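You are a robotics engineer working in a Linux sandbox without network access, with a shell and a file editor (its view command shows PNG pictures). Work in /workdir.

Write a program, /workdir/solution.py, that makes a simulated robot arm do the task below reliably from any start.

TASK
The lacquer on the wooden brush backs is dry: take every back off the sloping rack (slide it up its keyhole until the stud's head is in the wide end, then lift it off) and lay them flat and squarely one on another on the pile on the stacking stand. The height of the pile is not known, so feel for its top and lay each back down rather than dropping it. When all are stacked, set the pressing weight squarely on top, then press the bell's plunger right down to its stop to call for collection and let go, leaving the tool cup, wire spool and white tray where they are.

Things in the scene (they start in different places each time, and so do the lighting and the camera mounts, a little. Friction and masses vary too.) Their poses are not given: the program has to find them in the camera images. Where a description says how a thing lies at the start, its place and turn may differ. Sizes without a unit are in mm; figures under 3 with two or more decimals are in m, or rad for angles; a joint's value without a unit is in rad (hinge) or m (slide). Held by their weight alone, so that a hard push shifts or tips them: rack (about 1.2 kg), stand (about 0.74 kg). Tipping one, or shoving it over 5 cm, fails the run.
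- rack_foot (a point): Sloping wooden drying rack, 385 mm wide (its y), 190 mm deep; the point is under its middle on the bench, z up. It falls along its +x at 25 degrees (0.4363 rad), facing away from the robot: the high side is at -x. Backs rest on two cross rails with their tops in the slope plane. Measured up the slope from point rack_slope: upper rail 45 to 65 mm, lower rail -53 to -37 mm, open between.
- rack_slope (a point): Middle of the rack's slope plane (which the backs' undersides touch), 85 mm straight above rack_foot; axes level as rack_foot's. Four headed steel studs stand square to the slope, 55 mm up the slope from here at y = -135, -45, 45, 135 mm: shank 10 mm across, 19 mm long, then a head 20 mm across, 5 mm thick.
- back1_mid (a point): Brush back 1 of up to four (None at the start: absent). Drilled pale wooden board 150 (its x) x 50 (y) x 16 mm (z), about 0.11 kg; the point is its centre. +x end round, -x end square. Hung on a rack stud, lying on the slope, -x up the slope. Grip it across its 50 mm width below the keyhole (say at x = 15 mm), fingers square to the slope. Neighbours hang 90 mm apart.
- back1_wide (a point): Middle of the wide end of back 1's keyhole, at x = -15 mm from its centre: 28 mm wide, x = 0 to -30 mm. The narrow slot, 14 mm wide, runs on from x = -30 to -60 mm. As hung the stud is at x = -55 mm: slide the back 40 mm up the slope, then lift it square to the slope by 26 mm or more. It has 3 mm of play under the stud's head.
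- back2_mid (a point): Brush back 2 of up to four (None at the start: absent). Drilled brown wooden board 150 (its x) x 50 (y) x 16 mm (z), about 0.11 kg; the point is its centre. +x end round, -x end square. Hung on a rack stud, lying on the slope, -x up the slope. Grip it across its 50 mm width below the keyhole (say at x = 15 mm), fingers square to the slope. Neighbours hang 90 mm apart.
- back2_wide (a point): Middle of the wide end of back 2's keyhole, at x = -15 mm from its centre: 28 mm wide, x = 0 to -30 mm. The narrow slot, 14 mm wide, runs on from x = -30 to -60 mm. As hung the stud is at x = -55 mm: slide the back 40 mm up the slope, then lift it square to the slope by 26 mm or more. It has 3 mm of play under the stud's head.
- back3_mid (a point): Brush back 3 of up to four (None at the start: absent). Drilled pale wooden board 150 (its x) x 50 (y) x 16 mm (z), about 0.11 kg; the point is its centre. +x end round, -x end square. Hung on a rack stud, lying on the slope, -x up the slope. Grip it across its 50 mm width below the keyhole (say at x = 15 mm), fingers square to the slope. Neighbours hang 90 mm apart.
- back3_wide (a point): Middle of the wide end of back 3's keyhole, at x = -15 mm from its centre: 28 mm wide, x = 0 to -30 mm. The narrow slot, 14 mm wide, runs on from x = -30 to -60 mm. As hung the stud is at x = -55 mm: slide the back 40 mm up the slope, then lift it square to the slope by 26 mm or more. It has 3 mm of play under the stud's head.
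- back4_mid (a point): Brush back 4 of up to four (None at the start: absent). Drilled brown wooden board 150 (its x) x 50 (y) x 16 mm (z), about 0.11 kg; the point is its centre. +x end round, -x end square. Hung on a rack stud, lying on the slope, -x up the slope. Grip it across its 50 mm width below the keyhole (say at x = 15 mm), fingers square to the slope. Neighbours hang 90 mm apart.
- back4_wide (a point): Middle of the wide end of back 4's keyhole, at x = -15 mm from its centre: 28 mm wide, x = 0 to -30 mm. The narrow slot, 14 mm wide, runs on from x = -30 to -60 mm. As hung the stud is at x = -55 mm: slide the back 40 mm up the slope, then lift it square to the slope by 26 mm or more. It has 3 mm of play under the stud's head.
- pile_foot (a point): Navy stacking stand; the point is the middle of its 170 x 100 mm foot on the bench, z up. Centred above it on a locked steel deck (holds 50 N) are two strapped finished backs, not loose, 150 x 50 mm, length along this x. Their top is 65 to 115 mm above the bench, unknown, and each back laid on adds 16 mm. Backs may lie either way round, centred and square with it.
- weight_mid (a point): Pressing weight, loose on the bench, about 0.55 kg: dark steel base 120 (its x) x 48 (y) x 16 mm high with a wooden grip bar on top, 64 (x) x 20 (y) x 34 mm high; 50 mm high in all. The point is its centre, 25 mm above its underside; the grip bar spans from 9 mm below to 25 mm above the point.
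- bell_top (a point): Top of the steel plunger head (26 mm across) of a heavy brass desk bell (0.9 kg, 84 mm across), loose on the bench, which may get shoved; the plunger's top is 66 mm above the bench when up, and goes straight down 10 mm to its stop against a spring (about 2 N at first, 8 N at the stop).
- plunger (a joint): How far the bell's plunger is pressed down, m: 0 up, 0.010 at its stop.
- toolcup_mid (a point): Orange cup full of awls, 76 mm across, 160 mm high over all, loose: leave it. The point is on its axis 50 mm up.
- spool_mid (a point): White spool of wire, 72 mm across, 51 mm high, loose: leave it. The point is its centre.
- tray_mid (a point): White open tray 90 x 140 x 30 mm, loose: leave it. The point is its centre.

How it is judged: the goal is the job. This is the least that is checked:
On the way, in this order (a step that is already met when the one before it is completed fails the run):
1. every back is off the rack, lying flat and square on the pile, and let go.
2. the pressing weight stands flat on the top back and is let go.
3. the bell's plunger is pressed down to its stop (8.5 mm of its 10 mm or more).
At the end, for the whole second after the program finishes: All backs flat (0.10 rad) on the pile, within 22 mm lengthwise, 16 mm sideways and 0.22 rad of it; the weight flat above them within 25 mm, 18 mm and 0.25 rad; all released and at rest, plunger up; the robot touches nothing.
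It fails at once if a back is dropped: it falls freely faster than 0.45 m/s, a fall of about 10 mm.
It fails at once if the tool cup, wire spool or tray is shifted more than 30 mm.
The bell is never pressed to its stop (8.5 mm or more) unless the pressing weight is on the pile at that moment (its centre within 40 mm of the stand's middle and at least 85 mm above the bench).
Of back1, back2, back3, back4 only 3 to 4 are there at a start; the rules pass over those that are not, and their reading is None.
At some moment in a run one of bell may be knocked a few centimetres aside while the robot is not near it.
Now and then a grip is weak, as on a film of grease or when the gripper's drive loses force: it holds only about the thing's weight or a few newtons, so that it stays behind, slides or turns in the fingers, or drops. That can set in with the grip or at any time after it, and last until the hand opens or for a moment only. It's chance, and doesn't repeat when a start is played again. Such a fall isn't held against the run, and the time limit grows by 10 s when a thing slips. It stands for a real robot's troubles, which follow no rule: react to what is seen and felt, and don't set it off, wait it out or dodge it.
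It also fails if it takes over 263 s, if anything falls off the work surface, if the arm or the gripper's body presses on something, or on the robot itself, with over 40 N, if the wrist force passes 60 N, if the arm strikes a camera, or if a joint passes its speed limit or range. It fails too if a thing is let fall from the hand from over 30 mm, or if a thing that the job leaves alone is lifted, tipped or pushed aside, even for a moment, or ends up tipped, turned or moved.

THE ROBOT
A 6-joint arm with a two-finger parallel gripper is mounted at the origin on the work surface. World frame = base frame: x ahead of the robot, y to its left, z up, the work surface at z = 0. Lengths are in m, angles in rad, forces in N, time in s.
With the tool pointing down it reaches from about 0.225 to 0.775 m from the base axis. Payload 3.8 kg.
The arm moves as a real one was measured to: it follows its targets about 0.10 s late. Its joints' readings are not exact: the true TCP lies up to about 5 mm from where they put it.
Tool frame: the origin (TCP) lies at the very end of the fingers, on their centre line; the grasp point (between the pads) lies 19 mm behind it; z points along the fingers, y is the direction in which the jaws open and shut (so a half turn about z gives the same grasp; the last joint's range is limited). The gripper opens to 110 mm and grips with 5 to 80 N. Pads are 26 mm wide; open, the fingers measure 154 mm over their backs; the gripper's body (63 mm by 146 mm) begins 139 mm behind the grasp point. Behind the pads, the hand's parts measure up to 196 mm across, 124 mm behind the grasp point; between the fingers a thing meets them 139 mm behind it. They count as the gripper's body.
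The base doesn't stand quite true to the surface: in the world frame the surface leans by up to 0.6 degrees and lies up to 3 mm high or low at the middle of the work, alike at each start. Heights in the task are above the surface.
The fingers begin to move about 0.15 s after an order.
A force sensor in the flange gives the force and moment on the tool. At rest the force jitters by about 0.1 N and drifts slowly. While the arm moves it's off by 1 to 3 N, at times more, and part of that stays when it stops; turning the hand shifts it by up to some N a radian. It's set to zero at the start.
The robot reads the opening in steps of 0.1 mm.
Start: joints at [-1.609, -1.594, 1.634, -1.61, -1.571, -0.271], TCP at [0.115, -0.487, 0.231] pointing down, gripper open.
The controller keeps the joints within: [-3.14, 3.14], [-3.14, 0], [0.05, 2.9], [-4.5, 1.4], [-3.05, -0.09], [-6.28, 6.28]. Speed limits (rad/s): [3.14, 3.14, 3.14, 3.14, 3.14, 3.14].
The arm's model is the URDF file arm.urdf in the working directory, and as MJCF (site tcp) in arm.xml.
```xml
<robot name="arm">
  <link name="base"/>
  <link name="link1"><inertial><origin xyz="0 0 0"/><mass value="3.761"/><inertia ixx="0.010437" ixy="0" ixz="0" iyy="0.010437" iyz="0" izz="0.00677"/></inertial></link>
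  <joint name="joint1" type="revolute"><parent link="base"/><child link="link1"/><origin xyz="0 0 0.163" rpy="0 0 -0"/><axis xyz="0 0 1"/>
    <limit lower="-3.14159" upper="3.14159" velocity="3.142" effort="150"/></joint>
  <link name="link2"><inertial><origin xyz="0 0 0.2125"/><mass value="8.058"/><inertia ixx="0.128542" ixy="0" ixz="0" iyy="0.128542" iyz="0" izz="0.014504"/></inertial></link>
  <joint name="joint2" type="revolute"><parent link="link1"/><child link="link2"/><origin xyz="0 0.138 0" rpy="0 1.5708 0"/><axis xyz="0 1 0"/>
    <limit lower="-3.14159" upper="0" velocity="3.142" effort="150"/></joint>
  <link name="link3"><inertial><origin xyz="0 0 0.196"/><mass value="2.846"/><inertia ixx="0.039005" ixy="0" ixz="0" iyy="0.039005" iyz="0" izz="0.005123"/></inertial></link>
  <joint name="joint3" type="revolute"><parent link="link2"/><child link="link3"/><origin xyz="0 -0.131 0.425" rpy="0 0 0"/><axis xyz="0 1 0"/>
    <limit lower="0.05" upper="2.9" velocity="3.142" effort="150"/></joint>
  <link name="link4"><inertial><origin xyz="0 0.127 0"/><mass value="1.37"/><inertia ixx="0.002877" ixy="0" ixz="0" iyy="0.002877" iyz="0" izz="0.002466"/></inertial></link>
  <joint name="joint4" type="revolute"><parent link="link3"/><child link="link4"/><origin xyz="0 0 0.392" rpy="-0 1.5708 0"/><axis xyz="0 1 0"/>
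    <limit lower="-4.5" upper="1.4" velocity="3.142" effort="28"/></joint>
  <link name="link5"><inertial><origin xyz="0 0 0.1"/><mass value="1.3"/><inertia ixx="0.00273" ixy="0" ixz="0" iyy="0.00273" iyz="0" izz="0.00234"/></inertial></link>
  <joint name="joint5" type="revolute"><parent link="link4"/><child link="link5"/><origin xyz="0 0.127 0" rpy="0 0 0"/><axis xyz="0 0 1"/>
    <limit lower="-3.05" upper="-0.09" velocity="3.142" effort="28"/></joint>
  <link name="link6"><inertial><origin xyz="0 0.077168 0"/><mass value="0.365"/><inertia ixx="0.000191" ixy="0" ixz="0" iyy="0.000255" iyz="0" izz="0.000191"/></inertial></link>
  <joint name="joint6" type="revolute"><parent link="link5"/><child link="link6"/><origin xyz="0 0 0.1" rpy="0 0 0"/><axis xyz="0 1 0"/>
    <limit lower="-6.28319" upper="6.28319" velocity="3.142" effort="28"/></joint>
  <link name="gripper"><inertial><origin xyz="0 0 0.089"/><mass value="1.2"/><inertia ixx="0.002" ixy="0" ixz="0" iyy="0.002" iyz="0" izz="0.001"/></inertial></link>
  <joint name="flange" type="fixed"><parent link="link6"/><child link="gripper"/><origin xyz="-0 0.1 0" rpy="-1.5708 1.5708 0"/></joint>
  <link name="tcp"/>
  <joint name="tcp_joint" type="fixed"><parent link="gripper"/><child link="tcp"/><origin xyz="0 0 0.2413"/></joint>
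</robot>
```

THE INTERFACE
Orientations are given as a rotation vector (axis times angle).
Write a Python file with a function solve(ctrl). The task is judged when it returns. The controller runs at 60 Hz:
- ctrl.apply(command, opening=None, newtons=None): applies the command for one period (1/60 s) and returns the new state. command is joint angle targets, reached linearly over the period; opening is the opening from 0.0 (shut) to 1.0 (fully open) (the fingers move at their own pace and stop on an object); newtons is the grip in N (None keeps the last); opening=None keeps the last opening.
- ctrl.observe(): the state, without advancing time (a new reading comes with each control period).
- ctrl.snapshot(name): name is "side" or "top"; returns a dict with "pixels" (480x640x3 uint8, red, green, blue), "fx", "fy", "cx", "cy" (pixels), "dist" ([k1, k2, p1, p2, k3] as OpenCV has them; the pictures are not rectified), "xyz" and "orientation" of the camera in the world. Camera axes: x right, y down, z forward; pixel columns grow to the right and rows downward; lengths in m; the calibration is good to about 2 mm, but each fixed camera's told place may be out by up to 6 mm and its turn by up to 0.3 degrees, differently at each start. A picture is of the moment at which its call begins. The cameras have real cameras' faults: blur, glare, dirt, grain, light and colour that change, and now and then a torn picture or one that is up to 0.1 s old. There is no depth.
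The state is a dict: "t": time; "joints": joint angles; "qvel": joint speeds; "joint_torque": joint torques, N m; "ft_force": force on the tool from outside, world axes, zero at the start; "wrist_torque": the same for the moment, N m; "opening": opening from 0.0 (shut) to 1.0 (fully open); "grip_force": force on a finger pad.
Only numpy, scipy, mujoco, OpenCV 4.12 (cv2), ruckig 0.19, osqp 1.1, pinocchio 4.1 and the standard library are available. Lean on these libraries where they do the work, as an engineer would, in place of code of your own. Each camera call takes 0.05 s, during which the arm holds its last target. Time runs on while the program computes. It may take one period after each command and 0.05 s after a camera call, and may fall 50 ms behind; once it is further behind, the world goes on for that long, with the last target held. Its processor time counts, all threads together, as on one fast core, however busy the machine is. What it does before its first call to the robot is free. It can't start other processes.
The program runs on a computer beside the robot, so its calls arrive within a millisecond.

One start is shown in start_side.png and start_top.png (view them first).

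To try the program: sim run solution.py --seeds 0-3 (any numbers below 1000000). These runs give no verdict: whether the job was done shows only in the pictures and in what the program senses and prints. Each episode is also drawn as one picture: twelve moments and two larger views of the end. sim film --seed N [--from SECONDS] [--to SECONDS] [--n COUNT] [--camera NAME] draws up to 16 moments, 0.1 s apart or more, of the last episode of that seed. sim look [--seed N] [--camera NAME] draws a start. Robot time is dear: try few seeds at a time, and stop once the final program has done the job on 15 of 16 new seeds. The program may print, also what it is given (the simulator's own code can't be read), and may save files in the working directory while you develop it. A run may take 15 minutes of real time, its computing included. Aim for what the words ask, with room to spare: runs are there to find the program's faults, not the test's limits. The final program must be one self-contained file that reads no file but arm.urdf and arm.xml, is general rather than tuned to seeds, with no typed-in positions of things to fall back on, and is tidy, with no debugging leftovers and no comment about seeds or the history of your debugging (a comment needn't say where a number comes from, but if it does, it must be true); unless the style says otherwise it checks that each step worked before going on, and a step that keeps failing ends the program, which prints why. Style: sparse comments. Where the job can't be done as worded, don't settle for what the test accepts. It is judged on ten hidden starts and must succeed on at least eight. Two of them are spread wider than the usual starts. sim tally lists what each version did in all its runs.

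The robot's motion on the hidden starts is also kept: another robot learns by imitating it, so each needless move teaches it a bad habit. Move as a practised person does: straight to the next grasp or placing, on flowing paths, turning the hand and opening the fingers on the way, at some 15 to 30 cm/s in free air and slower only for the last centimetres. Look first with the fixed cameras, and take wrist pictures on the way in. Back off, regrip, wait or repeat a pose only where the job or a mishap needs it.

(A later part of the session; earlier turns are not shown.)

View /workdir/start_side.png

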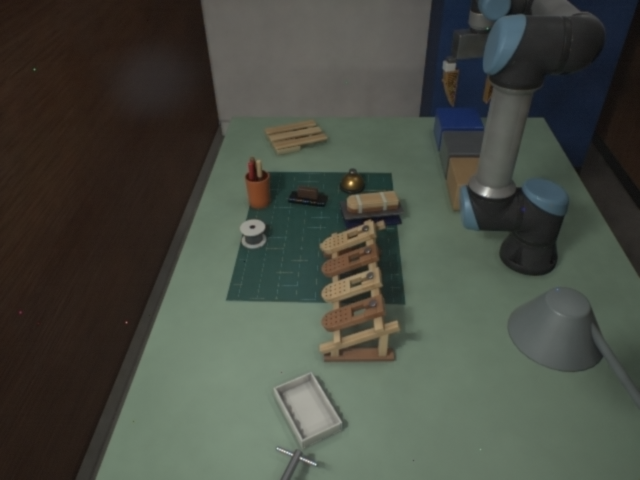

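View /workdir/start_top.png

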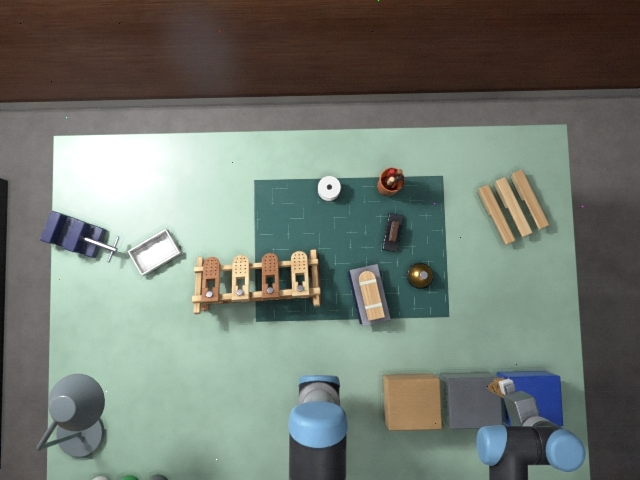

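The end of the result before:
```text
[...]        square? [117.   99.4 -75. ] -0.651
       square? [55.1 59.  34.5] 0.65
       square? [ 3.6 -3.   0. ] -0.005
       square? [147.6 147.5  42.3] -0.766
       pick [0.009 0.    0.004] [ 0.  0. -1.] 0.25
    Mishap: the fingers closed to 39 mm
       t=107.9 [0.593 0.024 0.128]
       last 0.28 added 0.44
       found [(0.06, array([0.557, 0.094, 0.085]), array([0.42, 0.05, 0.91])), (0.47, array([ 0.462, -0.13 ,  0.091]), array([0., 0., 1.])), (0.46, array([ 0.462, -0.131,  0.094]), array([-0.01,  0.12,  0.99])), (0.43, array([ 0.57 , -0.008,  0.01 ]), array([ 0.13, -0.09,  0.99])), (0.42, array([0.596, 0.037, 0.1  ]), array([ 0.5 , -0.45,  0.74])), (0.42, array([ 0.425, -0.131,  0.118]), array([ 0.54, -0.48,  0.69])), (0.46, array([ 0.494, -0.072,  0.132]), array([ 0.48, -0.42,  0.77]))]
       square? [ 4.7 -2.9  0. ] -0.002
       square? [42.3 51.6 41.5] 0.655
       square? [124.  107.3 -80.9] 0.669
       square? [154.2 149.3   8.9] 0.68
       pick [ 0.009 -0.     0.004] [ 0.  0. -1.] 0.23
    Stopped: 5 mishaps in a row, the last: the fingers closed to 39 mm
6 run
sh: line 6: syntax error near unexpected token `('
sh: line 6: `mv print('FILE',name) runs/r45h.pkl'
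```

```bash
cd /workdir; rm -f runs/[0-9]*.pkl; python3 dev/lk.py 75 40h:2 41h:3 42h:1 43h:2 44h:2 44h:-1 32:2 40h:-1; python3 dev/plot.py runs/r40h.pkl 8 14;  python3 dev/dump.py runs/r44h.pkl 10 12.4 6
```

View /workdir/dev/z1.png

View /workdir/dev/p.png

```text
10.07 [ 3.26 -1.54  0.85] [0.03 0.02 0.08] 47.8 20.0 [562.62 -98.63 105.71]
10.18 [ 3.21 -1.61  1.17] [0.02 0.01 0.08] 47.8 20.0 [562.62 -98.64 104.72]
10.28 [ 3.51 -0.98  1.55] [0.01 0.02 0.1 ] 47.8 20.0 [562.64 -98.63 103.72]
10.38 [ 3.73 -1.03  1.34] [0.02 0.02 0.1 ] 47.8 20.0 [562.62 -98.63 102.71]
10.47 [ 3.79 -0.73  1.17] [0.02 0.03 0.1 ] 47.8 20.0 [562.62 -98.63 101.71]
10.57 [ 3.84 -0.84  0.66] [0.02 0.03 0.09] 47.8 20.0 [562.63 -98.62 100.71]
10.68 [ 3.13 -0.89  1.5 ] [-0.    0.03  0.09] 47.8 20.0 [562.62 -98.63  99.71]
10.78 [ 2.65 -0.89  1.41] [0.01 0.03 0.07] 47.8 20.0 [562.63 -98.63  98.72]
10.88 [ 2.89 -0.89  1.2 ] [0.02 0.03 0.09] 47.8 20.0 [562.62 -98.62  97.71]
10.97 [ 3.09 -0.82  0.93] [0.02 0.01 0.08] 47.8 20.0 [562.62 -98.64  96.73]
11.07 [ 5.1  -0.14 -4.59] [-0.04  0.5   0.11] 47.8 20.0 [562.65 -98.65  95.78]
11.18 [ 3.56 -0.77 -0.92] [ 0.03 -0.02  0.1 ] 47.8 20.0 [562.71 -98.64  95.82]
11.28 [ 2.96 -0.97 -0.64] [ 0.04 -0.08  0.11] 47.8 20.0 [562.68 -98.66  95.82]
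11.38 [ 3.17 -1.05 -0.34] [ 0.04 -0.09  0.1 ] 47.8 20.0 [562.69 -98.65  95.83]
11.57 [ 3.46 -0.95 -0.49] [0.04 0.03 0.09] 73.2 0.0 [562.65 -98.63  95.8 ]
11.68 [ 3.39 -0.98  0.37] [0.03 0.02 0.1 ] 73.9 0.0 [562.56 -98.59  96.18]
11.78 [ 2.64 -1.64  2.04] [0.03 0.05 0.08] 74.0 0.0 [562.28 -98.48 101.6 ]
11.88 [ 2.86 -1.22  1.38] [0.04 0.05 0.08] 74.0 0.0 [562.33 -98.42 118.75]
11.97 [ 3.1  -2.88 -2.02] [0.29 0.09 0.09] 74.0 0.0 [563.35 -96.57 142.62]
12.07 [ 3.65 -2.82 -1.97] [0.35 0.09 0.09] 74.0 0.0 [566.38 -85.61 159.17]
12.18 [ 4.33 -2.53 -0.02] [0.12 0.05 0.1 ] 74.0 0.0 [571.8  -63.56 164.49]
12.28 [ 3.5  -0.51 -0.55] [-0.    0.05  0.09] 74.0 0.0 [578.24 -37.   165.1 ]
12.38 [ 3.44 -1.19 -1.42] [0.02 0.03 0.07] 74.0 0.0 [584.93  -9.83 165.11]
```

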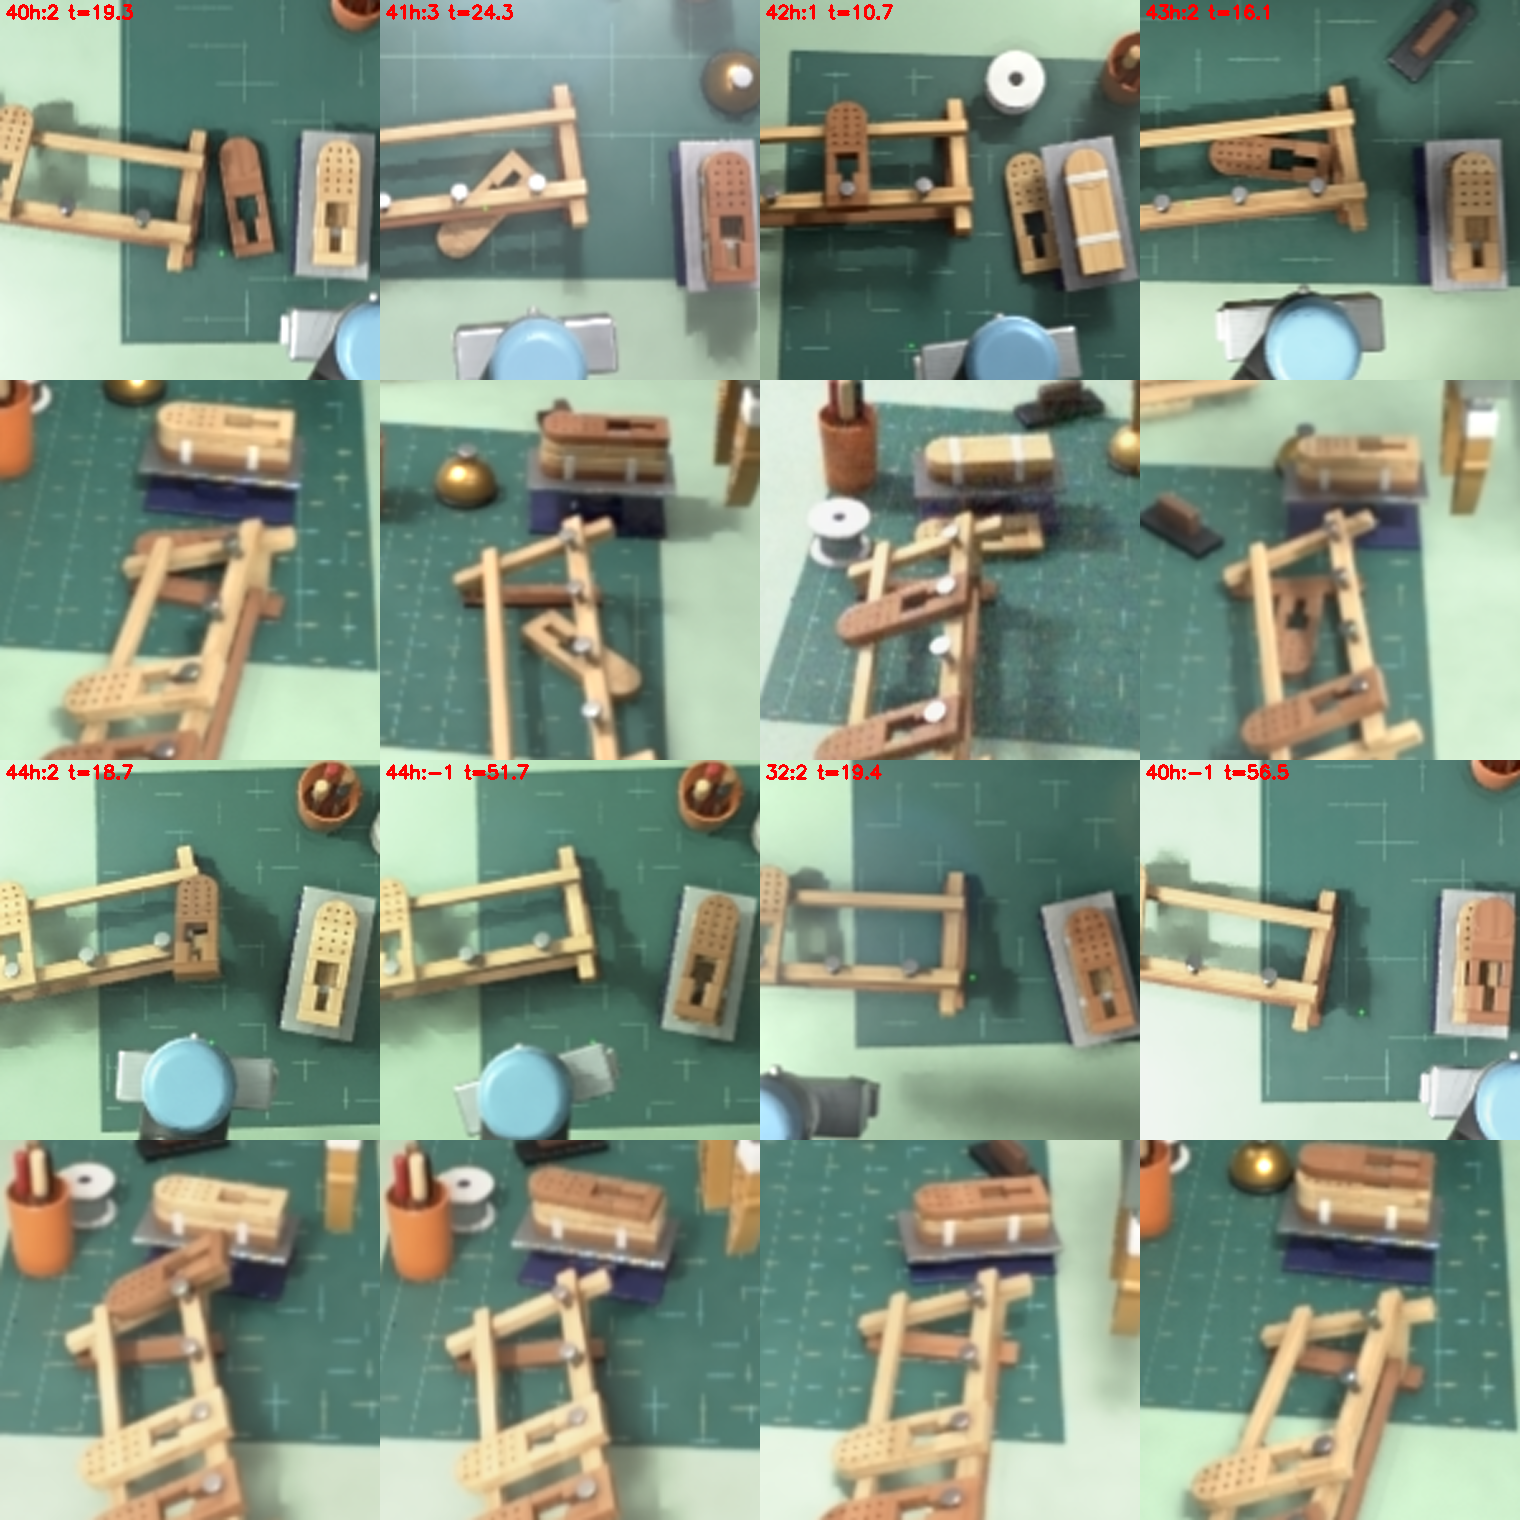

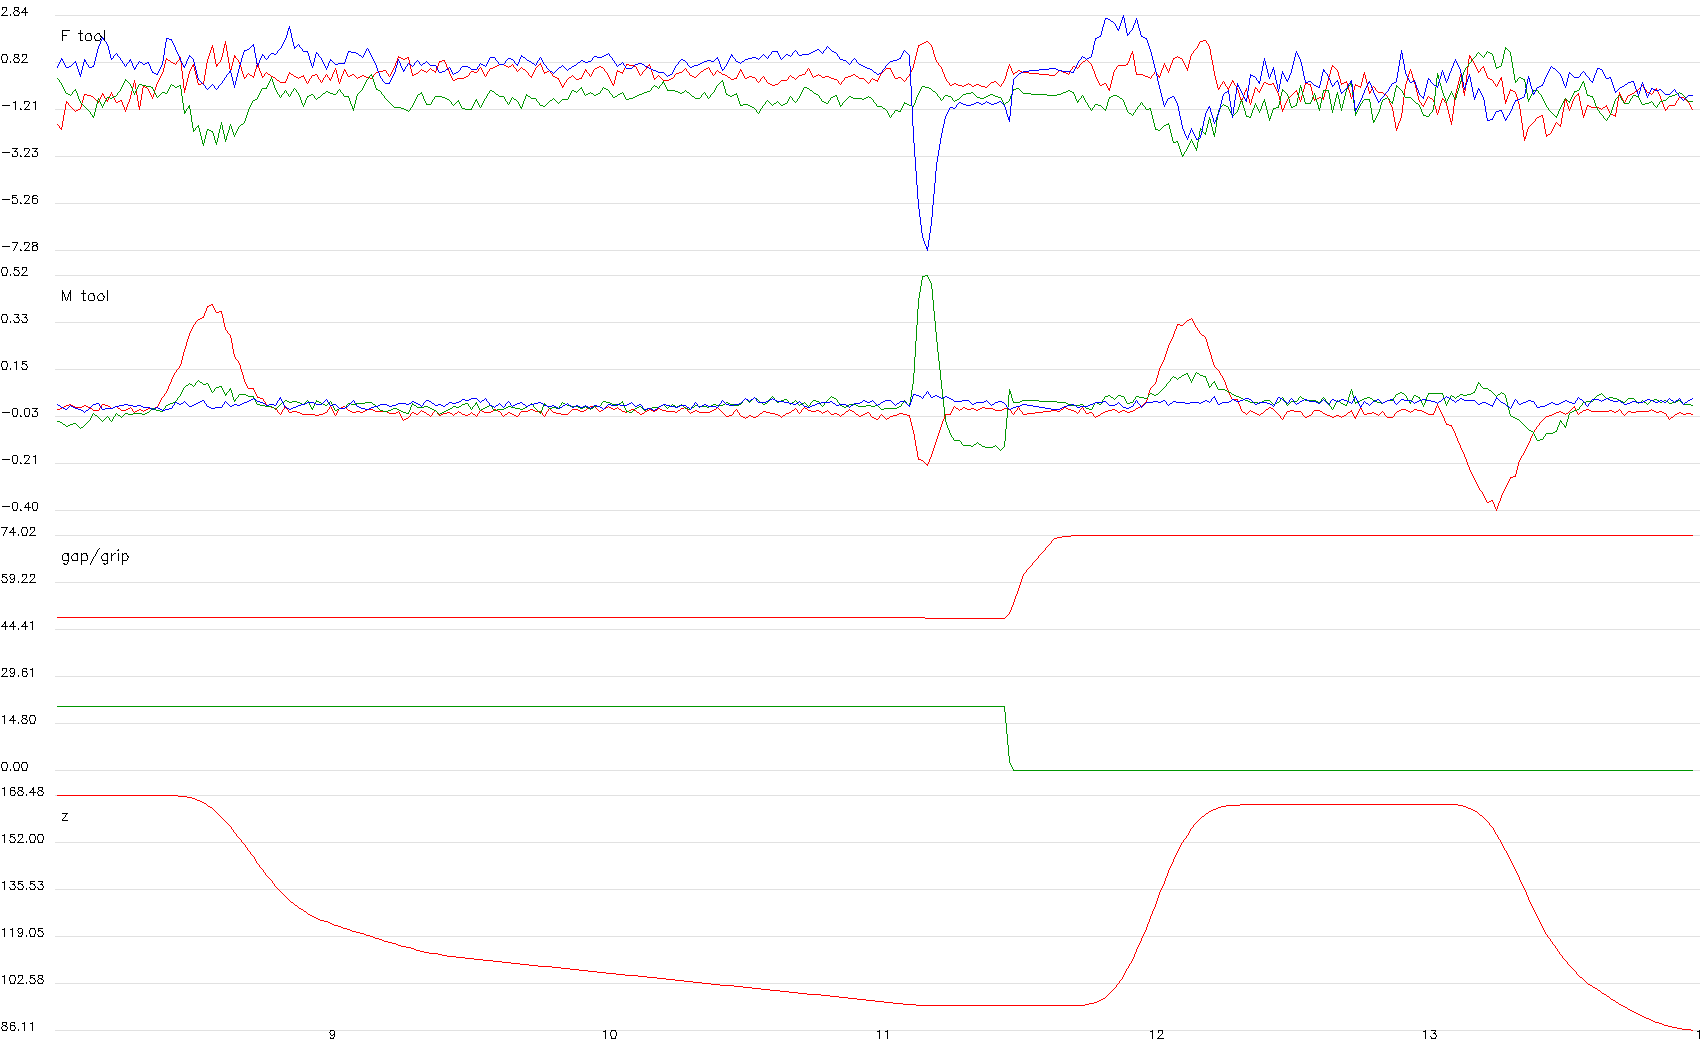

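```bash
cd /workdir; cat > dev/all.py <<'E'
import sys,time,pickle,glob,io,contextlib,re;sys.path.insert(0,'dev')
from common import load
import sol
from sol import *
class C:
    def __init__(s,d): s.d={k:iter(d[k]*9) for k in('top','side')}
    def snapshot(s,n): return next(s.d[n])
ds={s:load(s) for s in range(24)}
for f in sorted(glob.glob('runs/r*.pkl')):
    s=int(re.findall(r'\d+',f)[0])
    if s not in ds:
        sh=pickle.load(open(f,'rb'))[2][0]['shots'];ds[s]={'top':sh[::2],'side':sh[1::2]}
def survey(s):
    sc=Scene(C(ds[s]));b=io.StringIO()
    with contextlib.redirect_stdout(b):
      try: sc.survey()
      except Failure as e: print('FAIL',e)
    return sc,b.getvalue().replace('\n',' ')
E
cat > dev/ph.py <<'E'
from all import *
ims=[]
for s in (40,44,2,17,32,37):
    sc,_=survey(s);v=sc.first_views
    print(s,round(sc.pile[2,3],3),sc.shifts['side'].round(1),' '.join('%d:%.2f'%(T[2,3]*1e3,a) for a,T in [best_fit(PILE,[along_ray(sc.pile,v[0],h)],v,LEVEL) for h in np.arange(.064,.12,.004)]))
    im=np.mean([x['pixels'] for x in ds[s]['side'][:3]],0);k=7
    u=v[1].project(sc.pile[:3,3]).astype(int);im=im[u[1]-20:u[1]+50,u[0]-38:u[0]+38]
    im=cv2.resize(np.clip(im*240/np.percentile(im,99),0,255).astype(np.uint8)[:,:,::-1],None,fx=k,fy=k,interpolation=cv2.INTER_CUBIC)
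    for p in (v[1].project(transform(sc.pile,PILE.points[v[1].visible(PILE,sc.pile,[])]))-u+[38.5,20.5])*k: cv2.circle(im,(round(p[0]),round(p[1])),1,(255,0,255),-1)
    ims.append(im)
cv2.imwrite('dev/z1.png',np.vstack([np.hstack(ims[:3]),np.hstack(ims[3:])]))
E
python3 dev/ph.py
```

View /workdir/dev/z1.png

```text
40 0.101 [-2.5  1.4] 73:0.46 75:0.47 75:0.47 75:0.47 87:0.47 92:0.48 92:0.48 92:0.48 93:0.48 95:0.48 100:0.48 100:0.48 101:0.49 102:0.48
44 0.1 [ 0.5 -0.7] 75:0.47 75:0.47 76:0.47 76:0.47 89:0.50 90:0.50 91:0.50 92:0.50 93:0.50 99:0.51 99:0.51 99:0.51 99:0.51 100:0.51
2 0.111 [-0.5  1.4] 66:0.41 67:0.42 70:0.42 86:0.50 86:0.51 87:0.51 87:0.51 102:0.55 102:0.54 103:0.54 103:0.54 105:0.54 111:0.55 111:0.55
17 0.099 [-1.4 -2. ] 73:0.50 74:0.50 74:0.51 86:0.53 89:0.54 90:0.54 90:0.54 91:0.54 92:0.53 98:0.54 98:0.54 98:0.54 99:0.54 111:0.45
32 0.072 [-0.8 -1.4] 65:0.55 65:0.55 66:0.55 71:0.55 72:0.55 72:0.55 72:0.55 77:0.50 102:0.39 103:0.39 104:0.39 105:0.38 109:0.38 111:0.39
37 0.094 [-0.3 -0. ] 70:0.44 70:0.44 81:0.48 83:0.48 84:0.48 84:0.48 84:0.48 93:0.49 93:0.50 93:0.50 93:0.50 94:0.49 97:0.46 108:0.37
```

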